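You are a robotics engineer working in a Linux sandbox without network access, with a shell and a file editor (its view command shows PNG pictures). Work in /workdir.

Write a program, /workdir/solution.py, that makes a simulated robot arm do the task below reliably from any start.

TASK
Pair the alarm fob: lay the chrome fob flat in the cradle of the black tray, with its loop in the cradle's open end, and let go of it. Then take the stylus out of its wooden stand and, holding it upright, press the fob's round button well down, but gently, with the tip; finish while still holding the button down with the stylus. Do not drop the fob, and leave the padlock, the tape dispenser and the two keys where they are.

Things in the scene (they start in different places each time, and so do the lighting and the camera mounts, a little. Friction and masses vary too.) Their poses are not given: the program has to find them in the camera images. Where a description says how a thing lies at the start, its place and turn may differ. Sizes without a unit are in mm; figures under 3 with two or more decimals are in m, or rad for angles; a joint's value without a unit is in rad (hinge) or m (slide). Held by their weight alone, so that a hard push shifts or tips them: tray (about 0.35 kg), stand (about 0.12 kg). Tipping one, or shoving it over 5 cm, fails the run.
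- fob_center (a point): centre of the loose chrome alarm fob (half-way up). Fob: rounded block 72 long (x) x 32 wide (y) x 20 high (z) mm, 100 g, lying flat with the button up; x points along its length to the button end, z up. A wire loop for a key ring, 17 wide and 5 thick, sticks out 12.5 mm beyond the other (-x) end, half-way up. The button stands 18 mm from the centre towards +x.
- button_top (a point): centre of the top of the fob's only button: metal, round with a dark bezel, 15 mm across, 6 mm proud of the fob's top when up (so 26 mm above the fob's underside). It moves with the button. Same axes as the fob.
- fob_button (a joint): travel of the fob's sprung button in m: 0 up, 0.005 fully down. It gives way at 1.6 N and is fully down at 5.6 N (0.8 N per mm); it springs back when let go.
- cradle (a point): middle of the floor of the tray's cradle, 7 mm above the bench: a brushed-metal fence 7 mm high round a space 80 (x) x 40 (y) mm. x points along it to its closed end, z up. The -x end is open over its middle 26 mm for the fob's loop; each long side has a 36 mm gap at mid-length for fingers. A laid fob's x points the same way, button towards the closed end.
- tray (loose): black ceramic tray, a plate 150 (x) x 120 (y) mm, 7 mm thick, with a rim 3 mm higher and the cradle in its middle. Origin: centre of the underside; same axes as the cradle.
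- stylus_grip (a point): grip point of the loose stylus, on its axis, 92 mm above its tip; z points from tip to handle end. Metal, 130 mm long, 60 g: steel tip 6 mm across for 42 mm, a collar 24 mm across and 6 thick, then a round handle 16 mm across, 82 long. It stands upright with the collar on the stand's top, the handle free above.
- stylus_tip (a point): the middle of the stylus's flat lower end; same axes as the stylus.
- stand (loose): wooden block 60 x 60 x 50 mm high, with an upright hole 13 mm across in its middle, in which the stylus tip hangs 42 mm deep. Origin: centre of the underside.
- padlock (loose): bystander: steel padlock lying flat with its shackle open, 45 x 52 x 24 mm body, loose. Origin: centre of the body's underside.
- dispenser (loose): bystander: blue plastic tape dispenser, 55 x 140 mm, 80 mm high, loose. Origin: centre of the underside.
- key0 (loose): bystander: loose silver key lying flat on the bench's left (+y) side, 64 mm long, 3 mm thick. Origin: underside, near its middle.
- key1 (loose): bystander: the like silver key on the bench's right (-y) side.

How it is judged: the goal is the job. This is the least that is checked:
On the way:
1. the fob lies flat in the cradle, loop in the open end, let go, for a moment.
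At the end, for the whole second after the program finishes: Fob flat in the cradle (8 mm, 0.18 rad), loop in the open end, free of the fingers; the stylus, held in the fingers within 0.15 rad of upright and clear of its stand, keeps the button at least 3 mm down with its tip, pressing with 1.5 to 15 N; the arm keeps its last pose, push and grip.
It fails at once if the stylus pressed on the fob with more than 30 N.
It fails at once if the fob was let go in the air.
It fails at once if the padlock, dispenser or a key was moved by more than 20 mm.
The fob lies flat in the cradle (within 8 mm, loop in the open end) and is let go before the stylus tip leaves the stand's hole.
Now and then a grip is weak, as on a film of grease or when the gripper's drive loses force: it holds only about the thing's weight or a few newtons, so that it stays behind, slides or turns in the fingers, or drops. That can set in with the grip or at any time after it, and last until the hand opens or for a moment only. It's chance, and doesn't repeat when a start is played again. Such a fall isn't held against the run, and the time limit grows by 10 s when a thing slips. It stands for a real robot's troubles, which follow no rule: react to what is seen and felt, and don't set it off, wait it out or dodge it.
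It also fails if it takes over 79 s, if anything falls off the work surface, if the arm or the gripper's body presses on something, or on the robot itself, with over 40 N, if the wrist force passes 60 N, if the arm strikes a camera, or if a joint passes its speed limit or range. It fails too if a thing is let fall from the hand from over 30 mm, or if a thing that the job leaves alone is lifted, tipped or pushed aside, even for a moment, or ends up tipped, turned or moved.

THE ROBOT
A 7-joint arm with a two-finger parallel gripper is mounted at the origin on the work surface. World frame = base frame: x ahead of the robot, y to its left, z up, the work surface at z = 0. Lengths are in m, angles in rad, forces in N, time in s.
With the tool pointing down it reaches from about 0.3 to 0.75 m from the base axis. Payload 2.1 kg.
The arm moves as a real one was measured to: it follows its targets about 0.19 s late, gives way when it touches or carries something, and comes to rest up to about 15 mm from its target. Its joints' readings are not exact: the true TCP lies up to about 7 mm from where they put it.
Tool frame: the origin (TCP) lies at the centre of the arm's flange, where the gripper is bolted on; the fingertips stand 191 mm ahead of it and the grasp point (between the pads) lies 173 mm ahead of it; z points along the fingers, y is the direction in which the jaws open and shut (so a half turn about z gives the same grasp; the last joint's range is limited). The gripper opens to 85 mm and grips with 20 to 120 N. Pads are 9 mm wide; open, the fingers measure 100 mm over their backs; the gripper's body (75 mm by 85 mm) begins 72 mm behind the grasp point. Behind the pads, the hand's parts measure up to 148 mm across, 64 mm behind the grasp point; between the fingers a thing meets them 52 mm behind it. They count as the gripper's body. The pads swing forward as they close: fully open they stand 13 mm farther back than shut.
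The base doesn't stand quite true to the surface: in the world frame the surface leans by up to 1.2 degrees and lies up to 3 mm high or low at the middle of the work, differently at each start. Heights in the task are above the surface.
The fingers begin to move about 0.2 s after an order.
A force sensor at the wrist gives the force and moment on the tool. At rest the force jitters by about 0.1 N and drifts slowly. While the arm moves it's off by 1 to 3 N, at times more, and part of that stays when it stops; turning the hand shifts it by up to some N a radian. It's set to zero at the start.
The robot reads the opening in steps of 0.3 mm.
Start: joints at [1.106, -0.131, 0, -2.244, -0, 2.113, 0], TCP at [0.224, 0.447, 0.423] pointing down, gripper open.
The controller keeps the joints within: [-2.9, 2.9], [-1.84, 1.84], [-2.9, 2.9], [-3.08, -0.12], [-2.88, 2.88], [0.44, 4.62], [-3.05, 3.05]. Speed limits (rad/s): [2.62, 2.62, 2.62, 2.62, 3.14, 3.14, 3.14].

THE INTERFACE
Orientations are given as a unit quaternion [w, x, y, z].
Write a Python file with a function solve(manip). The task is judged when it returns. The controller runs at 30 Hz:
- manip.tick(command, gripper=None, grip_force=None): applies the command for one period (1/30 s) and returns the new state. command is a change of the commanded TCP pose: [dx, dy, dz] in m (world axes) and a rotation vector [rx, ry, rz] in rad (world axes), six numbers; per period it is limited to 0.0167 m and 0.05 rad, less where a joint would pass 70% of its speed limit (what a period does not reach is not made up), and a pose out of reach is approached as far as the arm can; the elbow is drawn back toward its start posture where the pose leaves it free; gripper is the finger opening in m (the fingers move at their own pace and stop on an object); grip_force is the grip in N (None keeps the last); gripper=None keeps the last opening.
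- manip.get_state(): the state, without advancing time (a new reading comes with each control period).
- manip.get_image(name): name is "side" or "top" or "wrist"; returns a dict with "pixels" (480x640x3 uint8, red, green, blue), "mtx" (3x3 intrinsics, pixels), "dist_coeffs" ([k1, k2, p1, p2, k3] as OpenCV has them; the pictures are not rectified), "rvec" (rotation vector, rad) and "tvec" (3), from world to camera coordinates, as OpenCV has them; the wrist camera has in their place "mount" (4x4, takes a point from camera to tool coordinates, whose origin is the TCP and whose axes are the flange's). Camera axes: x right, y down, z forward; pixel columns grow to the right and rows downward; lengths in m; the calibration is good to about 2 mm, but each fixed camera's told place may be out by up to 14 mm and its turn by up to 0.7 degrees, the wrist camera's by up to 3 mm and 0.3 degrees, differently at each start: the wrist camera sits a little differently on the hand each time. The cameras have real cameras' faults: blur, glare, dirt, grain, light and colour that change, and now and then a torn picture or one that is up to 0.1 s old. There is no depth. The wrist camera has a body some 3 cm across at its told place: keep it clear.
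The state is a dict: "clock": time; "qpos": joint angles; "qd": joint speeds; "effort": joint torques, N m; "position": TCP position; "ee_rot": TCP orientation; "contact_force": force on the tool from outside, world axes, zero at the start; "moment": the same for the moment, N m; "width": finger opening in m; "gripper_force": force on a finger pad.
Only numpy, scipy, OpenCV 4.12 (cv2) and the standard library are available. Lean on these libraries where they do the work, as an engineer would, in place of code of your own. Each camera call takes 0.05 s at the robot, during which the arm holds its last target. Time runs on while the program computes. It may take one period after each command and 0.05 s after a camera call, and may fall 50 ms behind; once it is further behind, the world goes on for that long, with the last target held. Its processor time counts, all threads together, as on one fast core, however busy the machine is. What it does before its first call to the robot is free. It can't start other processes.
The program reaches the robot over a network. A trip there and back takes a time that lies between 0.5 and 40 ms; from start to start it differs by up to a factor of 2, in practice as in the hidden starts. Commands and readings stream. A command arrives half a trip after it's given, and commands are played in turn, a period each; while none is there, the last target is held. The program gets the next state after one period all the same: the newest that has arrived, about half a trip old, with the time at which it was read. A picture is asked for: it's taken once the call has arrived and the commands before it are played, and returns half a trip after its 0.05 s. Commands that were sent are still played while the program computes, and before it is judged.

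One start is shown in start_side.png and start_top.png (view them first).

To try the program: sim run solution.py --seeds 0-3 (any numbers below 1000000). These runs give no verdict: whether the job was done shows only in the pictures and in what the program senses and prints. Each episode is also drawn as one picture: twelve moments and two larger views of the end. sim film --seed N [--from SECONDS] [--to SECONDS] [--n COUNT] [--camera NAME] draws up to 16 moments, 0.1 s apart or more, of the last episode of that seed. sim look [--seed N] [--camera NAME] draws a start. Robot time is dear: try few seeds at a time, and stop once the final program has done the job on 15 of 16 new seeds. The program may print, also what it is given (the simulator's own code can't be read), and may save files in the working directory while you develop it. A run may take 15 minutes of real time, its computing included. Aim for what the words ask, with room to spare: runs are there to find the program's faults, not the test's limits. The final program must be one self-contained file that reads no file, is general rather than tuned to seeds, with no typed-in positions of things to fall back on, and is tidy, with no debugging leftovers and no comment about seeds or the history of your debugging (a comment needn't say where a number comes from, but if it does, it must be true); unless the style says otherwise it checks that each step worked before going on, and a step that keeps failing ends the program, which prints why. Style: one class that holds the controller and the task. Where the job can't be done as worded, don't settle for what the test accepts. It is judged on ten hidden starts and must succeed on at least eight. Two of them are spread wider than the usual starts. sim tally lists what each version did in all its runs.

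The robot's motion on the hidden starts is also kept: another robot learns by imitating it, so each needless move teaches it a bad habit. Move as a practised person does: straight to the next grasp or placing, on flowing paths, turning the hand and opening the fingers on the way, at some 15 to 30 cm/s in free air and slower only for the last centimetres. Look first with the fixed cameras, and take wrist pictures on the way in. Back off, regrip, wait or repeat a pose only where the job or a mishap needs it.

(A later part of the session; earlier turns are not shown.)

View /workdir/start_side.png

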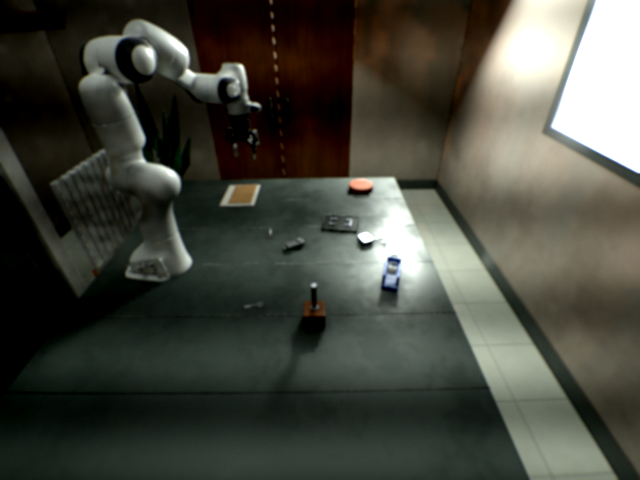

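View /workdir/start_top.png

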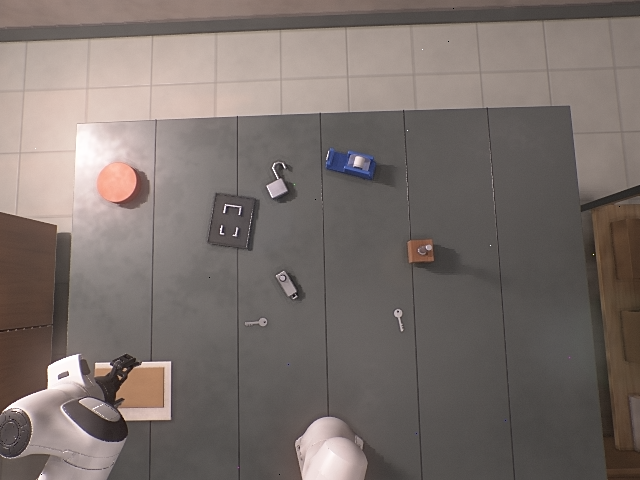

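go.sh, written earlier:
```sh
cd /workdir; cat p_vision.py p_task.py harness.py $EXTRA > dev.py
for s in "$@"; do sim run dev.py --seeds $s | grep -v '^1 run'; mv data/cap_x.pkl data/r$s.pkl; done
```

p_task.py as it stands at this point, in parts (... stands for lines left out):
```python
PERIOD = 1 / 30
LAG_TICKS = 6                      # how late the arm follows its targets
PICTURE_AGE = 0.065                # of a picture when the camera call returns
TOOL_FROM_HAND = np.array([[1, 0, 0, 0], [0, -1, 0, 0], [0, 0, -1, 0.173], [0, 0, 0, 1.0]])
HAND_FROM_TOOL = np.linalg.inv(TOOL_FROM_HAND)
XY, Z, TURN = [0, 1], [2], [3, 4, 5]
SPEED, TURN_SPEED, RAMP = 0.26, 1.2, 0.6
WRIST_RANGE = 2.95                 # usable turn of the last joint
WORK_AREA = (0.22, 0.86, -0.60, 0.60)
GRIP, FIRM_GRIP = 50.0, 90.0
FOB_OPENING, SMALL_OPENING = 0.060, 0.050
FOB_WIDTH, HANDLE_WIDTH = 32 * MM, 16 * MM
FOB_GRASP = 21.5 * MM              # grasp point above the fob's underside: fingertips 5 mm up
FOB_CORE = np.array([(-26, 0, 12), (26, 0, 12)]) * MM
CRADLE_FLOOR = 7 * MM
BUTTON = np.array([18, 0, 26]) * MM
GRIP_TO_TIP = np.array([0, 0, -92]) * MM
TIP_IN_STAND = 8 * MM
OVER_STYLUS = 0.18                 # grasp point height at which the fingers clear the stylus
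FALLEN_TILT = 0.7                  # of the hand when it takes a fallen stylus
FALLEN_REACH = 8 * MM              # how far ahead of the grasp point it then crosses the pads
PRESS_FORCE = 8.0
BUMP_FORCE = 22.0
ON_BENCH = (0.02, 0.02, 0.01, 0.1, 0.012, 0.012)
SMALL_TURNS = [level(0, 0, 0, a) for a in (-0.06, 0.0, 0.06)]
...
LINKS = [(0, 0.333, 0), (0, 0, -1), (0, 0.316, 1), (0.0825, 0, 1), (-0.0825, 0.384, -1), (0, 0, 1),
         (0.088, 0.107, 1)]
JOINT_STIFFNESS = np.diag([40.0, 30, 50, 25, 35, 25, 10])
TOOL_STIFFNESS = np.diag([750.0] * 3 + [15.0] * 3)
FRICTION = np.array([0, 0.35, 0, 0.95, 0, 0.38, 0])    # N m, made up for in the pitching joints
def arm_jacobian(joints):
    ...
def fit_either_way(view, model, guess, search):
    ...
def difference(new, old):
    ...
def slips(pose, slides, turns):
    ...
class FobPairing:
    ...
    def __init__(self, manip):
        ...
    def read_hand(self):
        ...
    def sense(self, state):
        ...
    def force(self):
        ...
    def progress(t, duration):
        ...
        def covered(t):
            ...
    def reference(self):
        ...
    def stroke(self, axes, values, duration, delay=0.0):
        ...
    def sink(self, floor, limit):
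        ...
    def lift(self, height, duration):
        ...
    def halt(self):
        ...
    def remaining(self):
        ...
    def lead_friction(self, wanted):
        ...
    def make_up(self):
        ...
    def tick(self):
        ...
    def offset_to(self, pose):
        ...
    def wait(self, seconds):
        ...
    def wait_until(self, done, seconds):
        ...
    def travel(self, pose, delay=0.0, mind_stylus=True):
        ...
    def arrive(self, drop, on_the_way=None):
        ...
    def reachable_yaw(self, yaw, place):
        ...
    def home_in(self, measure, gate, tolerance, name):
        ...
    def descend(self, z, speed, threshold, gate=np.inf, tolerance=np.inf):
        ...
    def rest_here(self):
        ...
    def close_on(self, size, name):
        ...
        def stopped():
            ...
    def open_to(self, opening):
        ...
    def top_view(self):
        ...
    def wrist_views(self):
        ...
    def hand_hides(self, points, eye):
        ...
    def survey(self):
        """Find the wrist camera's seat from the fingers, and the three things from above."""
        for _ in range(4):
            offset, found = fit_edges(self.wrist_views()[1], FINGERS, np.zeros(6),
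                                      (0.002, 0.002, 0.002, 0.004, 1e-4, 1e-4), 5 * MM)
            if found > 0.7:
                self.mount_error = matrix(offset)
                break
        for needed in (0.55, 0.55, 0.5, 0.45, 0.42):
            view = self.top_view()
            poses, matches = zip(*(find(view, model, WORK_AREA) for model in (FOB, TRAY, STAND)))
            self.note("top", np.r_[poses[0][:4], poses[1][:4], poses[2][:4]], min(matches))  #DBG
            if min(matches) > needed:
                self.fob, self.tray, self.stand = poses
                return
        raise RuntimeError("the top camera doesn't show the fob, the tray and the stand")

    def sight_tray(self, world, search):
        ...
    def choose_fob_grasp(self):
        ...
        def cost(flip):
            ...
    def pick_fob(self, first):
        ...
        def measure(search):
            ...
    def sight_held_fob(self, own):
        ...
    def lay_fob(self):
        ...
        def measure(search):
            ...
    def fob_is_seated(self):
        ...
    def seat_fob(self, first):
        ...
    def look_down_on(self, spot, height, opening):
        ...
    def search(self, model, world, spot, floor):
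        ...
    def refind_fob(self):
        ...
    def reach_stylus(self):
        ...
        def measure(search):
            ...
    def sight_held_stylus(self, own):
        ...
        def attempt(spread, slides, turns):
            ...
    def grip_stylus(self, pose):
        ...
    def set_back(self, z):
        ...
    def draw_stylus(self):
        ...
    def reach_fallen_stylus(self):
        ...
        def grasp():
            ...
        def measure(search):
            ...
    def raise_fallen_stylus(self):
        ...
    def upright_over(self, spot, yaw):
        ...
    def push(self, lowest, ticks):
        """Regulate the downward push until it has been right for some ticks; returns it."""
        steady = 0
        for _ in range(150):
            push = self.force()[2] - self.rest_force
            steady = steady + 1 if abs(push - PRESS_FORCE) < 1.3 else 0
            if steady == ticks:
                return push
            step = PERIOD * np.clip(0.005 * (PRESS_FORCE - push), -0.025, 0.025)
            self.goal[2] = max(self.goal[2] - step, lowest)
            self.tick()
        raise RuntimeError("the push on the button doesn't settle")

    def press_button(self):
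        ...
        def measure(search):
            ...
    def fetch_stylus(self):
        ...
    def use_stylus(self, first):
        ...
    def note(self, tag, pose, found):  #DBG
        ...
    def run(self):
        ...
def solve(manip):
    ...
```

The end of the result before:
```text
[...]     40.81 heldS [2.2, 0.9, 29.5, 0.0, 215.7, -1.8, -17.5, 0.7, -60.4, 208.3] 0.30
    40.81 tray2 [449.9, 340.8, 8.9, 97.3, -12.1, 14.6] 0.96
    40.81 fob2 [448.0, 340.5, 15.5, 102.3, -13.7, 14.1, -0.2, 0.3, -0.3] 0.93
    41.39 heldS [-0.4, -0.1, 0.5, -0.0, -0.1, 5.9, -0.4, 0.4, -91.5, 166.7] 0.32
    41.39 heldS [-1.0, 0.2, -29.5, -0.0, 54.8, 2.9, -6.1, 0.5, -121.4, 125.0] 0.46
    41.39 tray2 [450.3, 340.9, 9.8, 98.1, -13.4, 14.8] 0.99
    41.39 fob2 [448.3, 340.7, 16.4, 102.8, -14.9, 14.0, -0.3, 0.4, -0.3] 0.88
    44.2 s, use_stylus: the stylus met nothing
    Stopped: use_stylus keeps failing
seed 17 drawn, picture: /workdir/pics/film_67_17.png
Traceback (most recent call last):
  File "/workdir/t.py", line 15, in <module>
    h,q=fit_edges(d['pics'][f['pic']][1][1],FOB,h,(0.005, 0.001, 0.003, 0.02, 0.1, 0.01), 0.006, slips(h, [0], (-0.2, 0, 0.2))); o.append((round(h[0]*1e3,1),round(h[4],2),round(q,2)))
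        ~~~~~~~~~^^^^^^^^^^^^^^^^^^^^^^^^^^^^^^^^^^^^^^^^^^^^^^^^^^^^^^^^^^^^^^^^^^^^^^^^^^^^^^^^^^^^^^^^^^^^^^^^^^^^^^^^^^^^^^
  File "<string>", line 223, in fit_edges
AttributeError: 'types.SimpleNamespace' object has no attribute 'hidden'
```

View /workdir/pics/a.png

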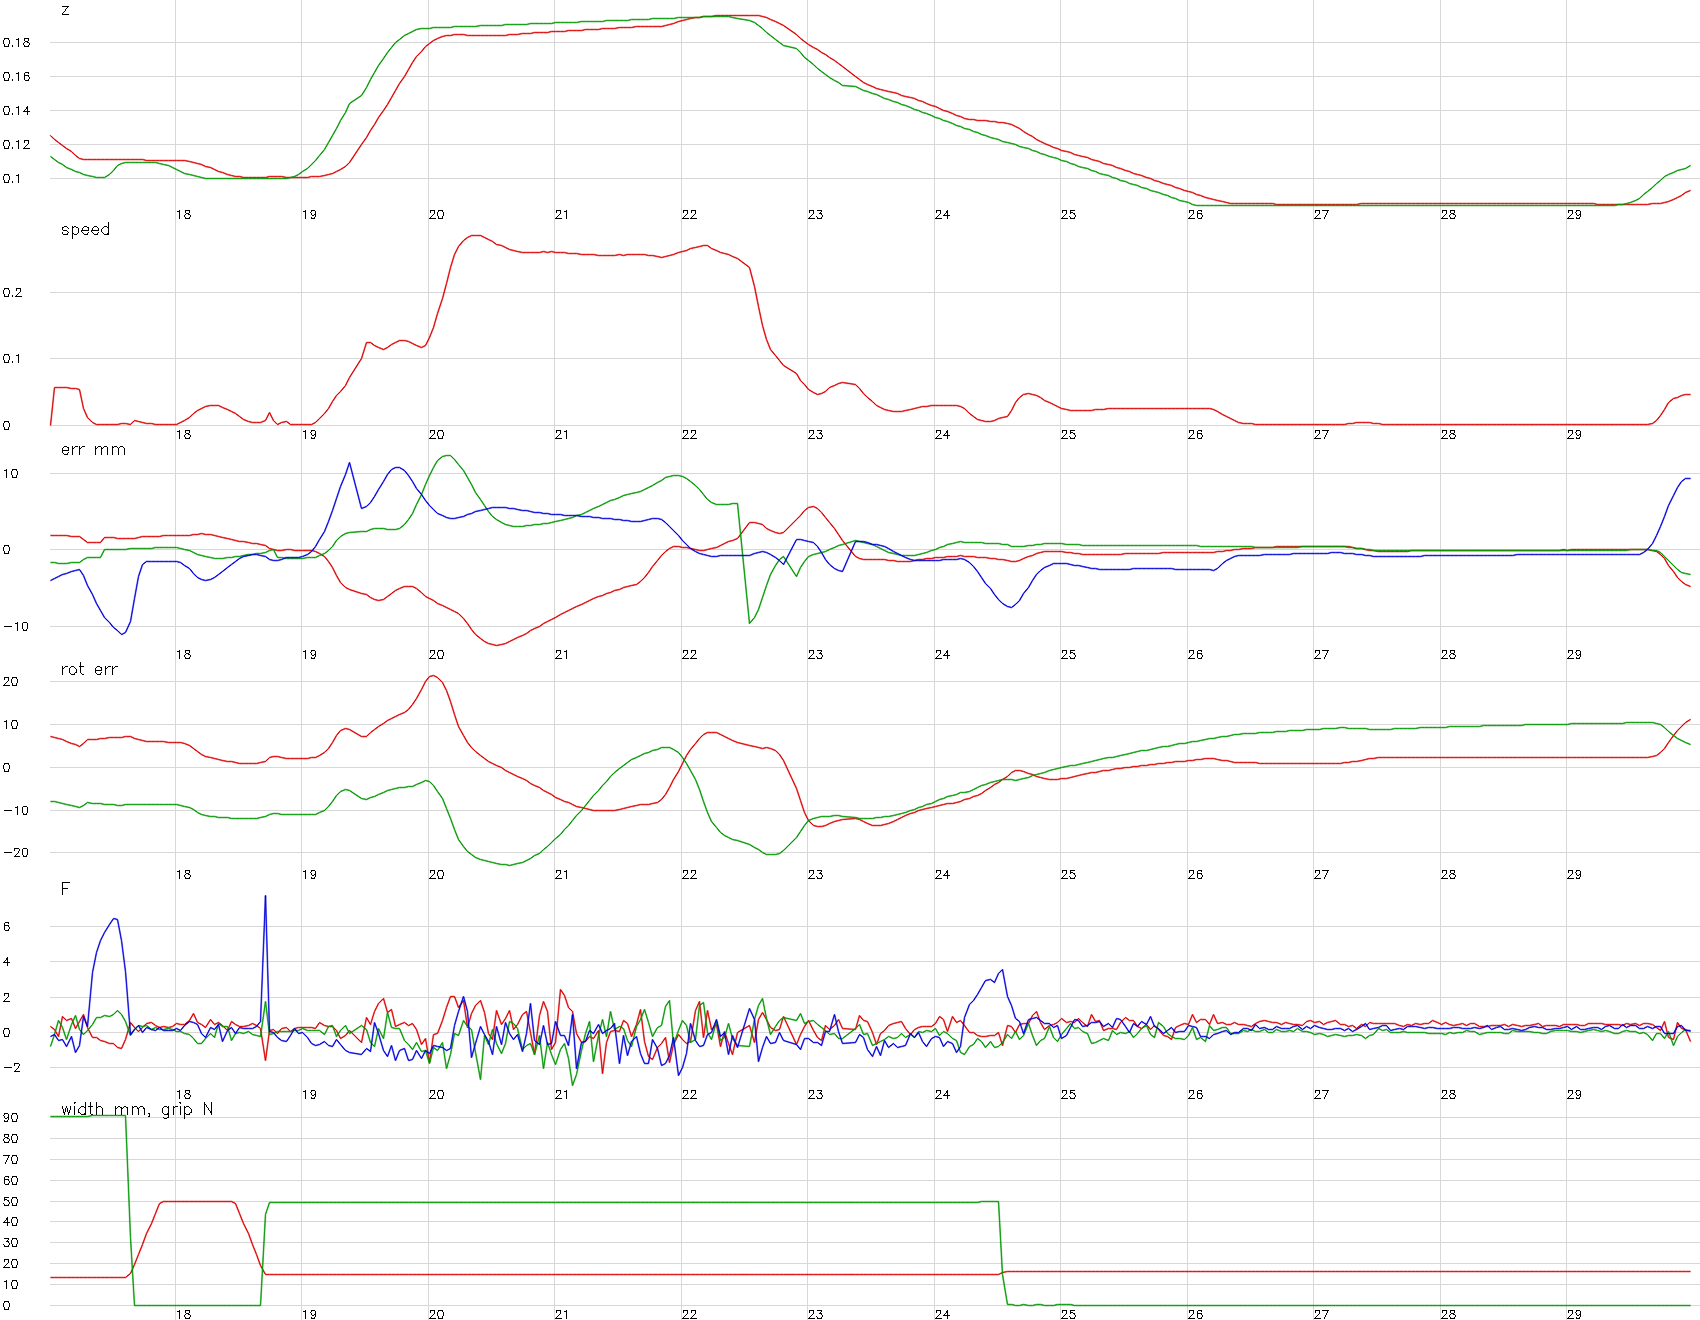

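```bash
cd /workdir; sed -i 's/(0.55, 0.55, 0.5, 0.45, 0.42)/(0.5, 0.5, 0.46, 0.42)/' p_task.py; sed -i 's/0.0161/0.0155/' x.py; EXTRA=x.py bash go.sh 17 | tail -8; python3 show.py 17 17 30
```

View /workdir/pics/a.png

```text
    19.43 fob2 [449.8, 340.4, 16.1, 93.8, -12.5, 14.4, -0.0, 0.5, -0.2] 0.93
    19.90 heldS [-0.1, 0.4, -0.3, 0.0, -11.1, 2.1, 0.9, 0.6, -92.3, 958.3] 0.83
    19.90 tray2 [450.0, 340.9, 9.4, 97.9, -11.0, 13.8] 0.96
    19.90 fob2 [449.0, 341.3, 16.0, 104.4, -12.2, 13.1, -0.1, 0.4, -0.4] 0.92
    22.13 heldS [-0.2, 0.3, 0.3, -0.0, -11.1, -4.7, 0.8, -0.1, -91.7, 916.7] 0.80
    22.20 press [1.9, -0.8, -4.4, 4.0, 19.7] 7.84
    Done: the button is held down with 7.8 N, the tip 2.0 mm off its centre, leaning 0.02 rad.
seed 17 drawn, picture: /workdir/pics/film_68_17.png
```

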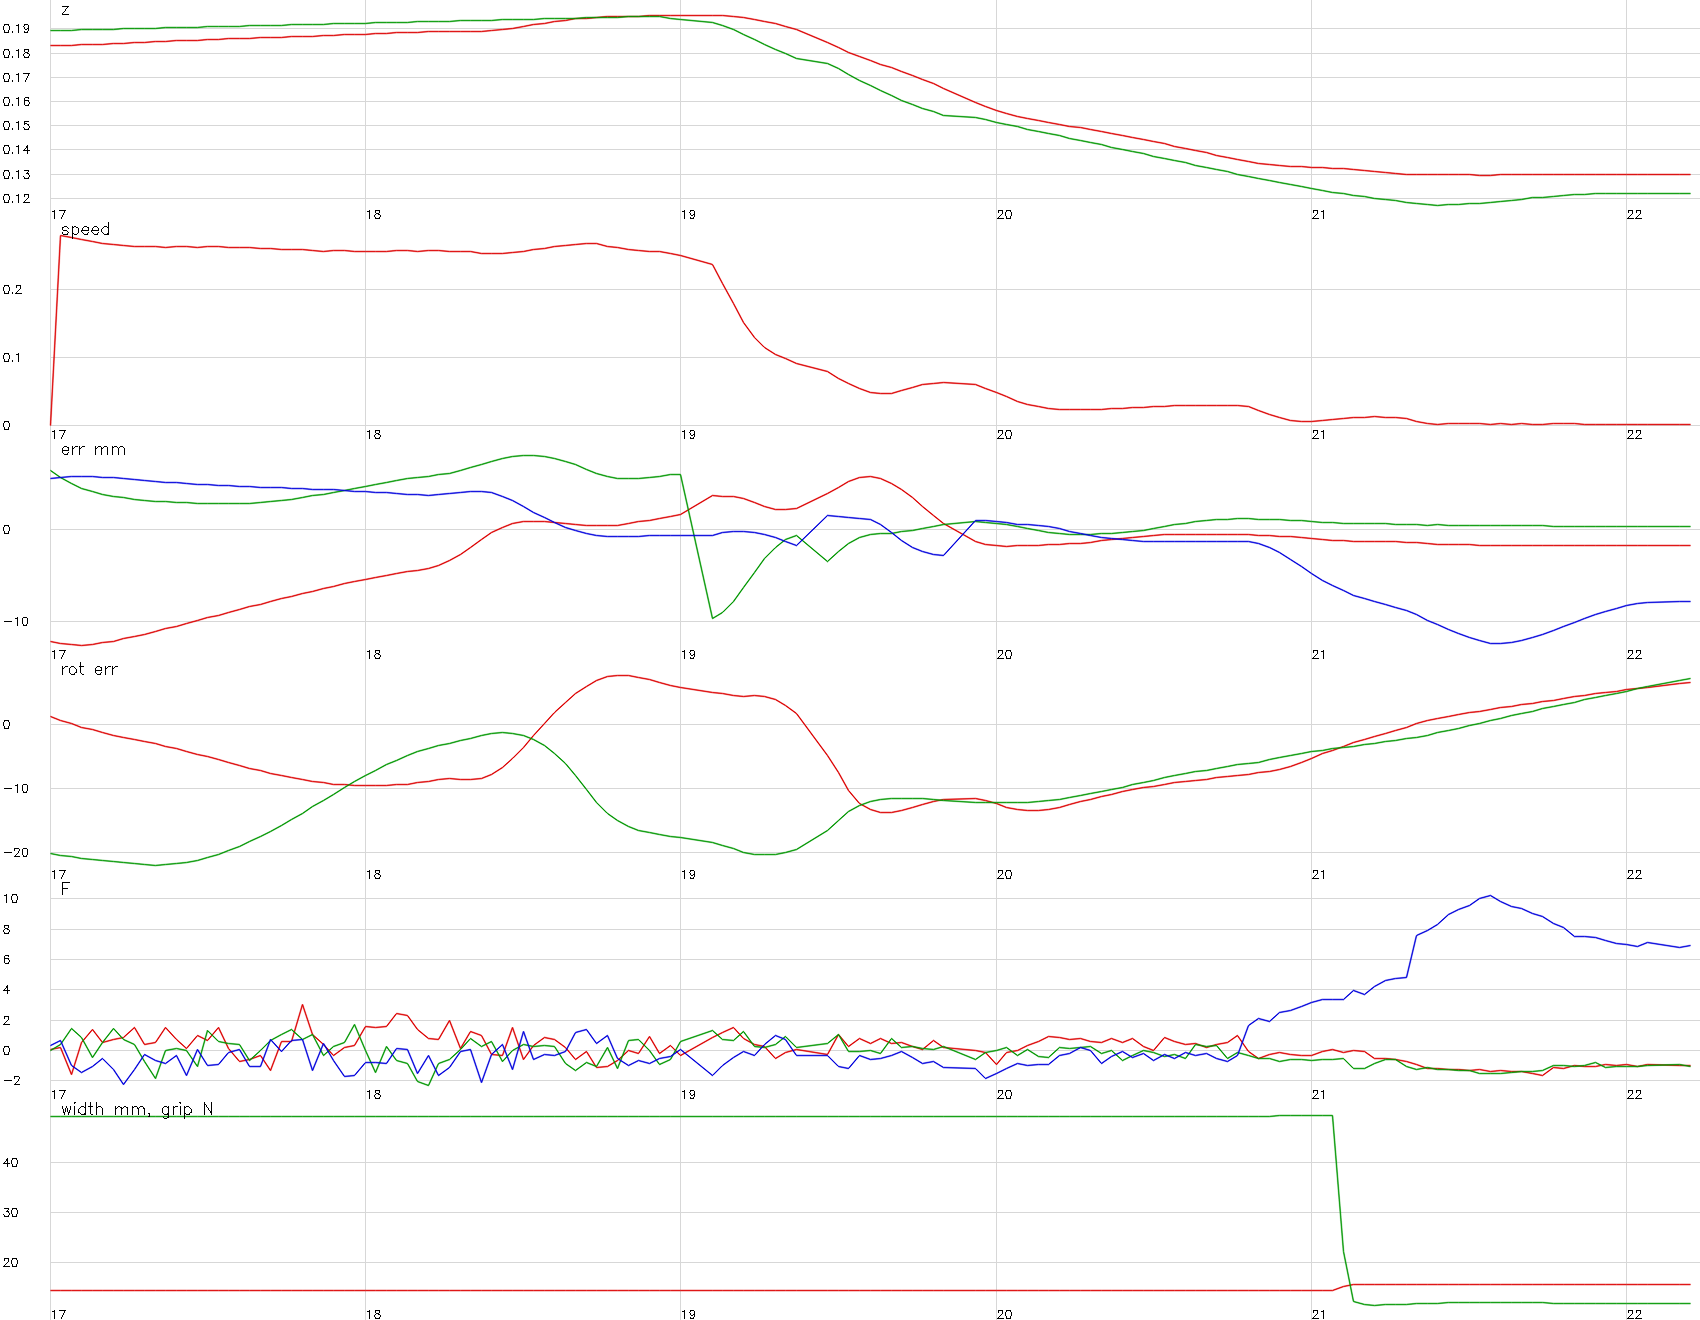

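```bash
cd /workdir; sed -i 's/0.005 \* (PRESS/0.004 * (PRESS/' p_task.py; sed -i 's/0.0155/0.01583/' x.py; EXTRA=x.py bash go.sh 17 | tail -8; python3 show.py 17 19 30
```

View /workdir/pics/a.png

```text
    19.43 fob2 [449.8, 340.4, 16.1, 93.8, -12.5, 14.4, -0.0, 0.5, -0.2] 0.93
    19.90 heldS [-0.1, 0.4, -0.3, 0.0, -11.1, 2.1, 0.9, 0.6, -92.3, 958.3] 0.83
    19.90 tray2 [450.0, 340.9, 9.4, 97.9, -11.0, 13.8] 0.96
    19.90 fob2 [449.0, 341.3, 16.0, 104.4, -12.2, 13.1, -0.1, 0.4, -0.4] 0.92
    21.83 heldS [-0.2, 0.3, 0.4, -0.0, 14.1, -4.5, -1.5, -0.1, -91.6, 875.0] 0.77
    21.90 press [3.0, -0.6, -5.0, 4.6, 9.3] 8.33
    Done: the button is held down with 8.3 N, the tip 3.0 mm off its centre, leaning 0.01 rad.
seed 17 drawn, picture: /workdir/pics/film_69_17.png
```

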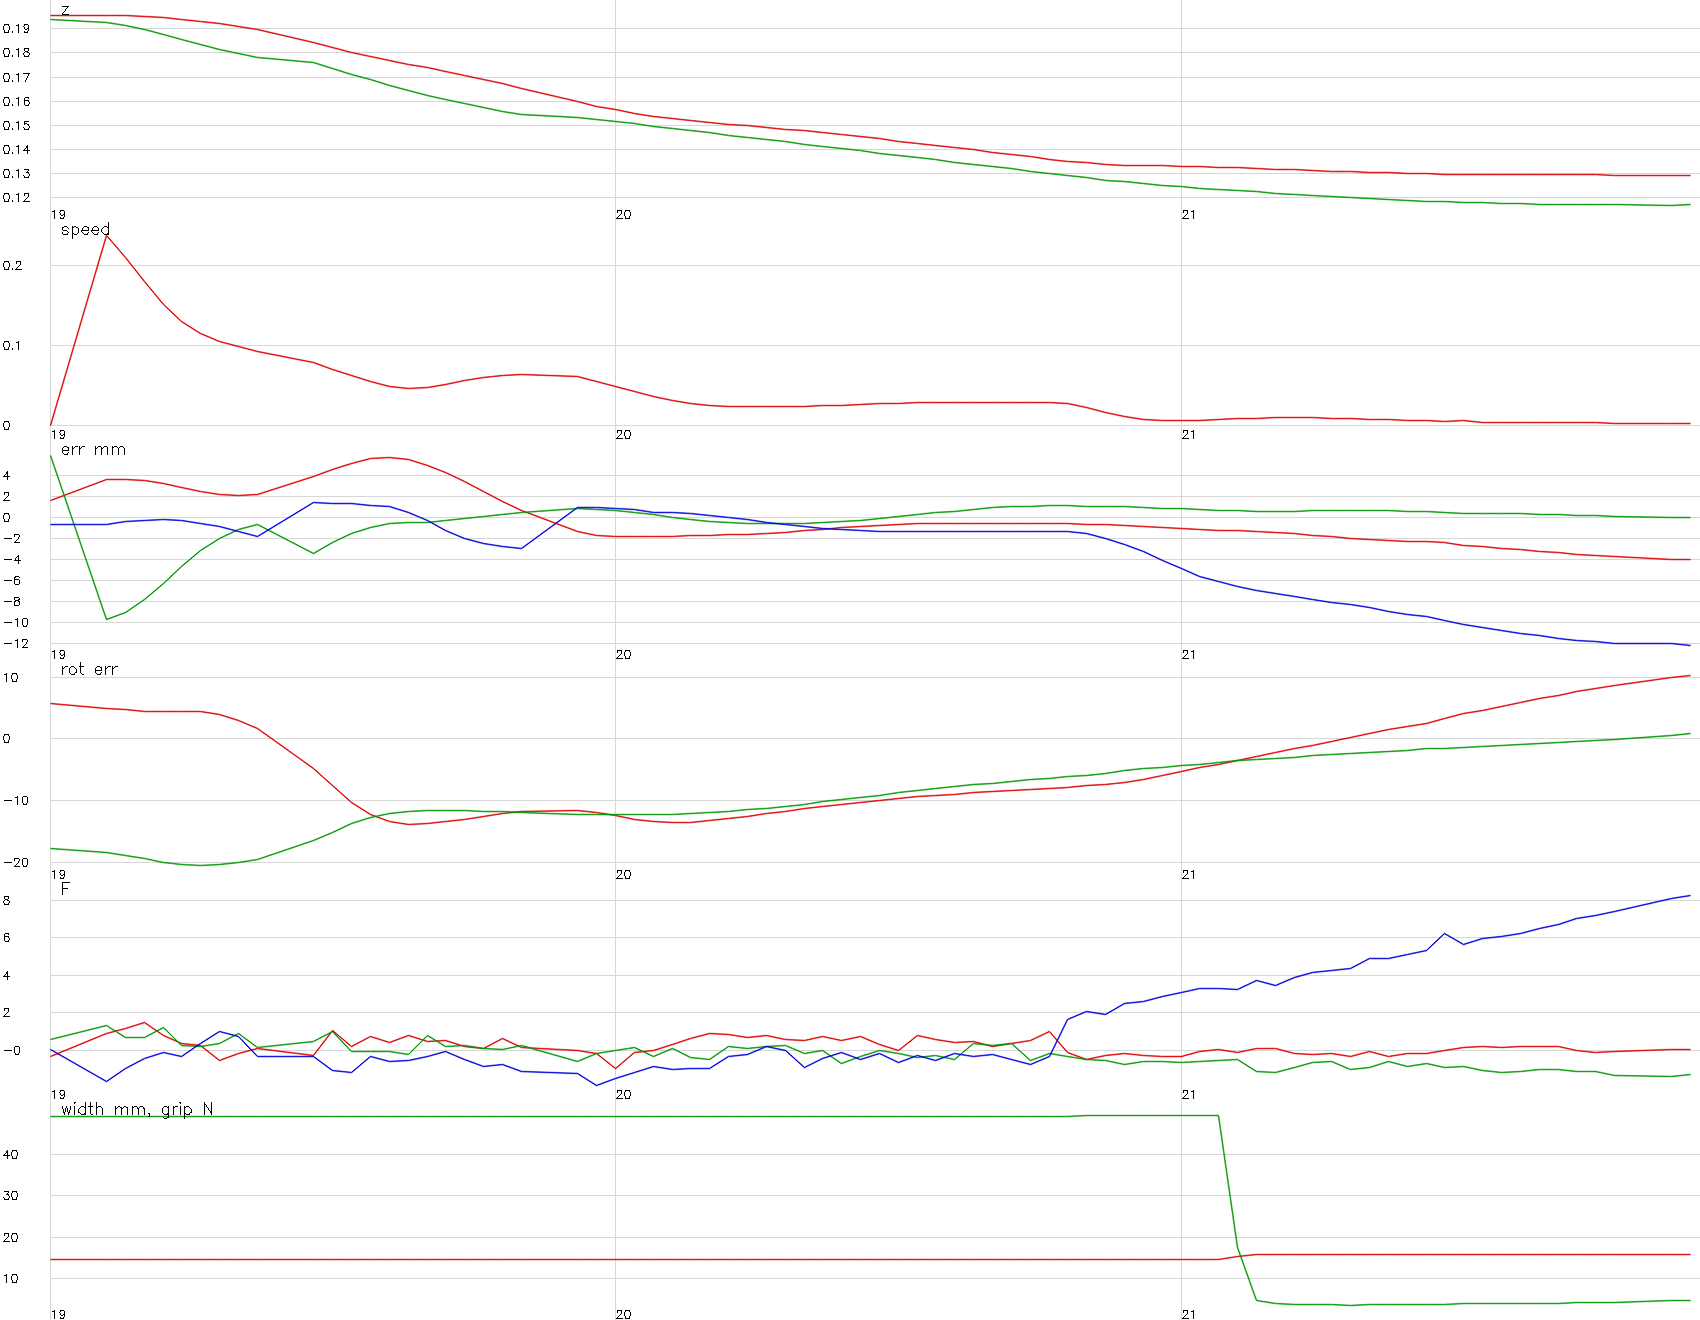

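```bash
cd /workdir; sed -i 's/0.01583/0.01594/' x.py; EXTRA=x.py bash go.sh 17 | sed -n '1,2p;/19.90 fob2/,$p' | head -30; python3 show.py 17 19 30
```

View /workdir/pics/a.png

```text
seed 17: ran (24.92 s, 0.33 s of it while the program computed)
  peaks (forces smoothed over 0.04 s; joint_speed as a share of its limit): {'wrist_N': 7.91, 'joint_speed': 0.21}
    19.90 fob2 [449.0, 341.3, 16.0, 104.4, -12.2, 13.1, -0.1, 0.4, -0.4] 0.92
    23.43 heldS [-1.8, 0.9, -2.4, -0.0, -13.2, -0.2, -0.6, 0.9, -94.4, 125.0] 0.44
    23.43 heldS [-1.4, 0.7, 26.4, -0.0, -17.8, -7.8, 0.2, -0.0, -65.6, 791.7] 0.69
    23.60 press [0.7, -0.7, -2.7, 28.7, 35.2] 8.21
    Done: the button is held down with 8.2 N, the tip 1.0 mm off its centre, leaning 0.04 rad.
seed 17 drawn, picture: /workdir/pics/film_70_17.png
```

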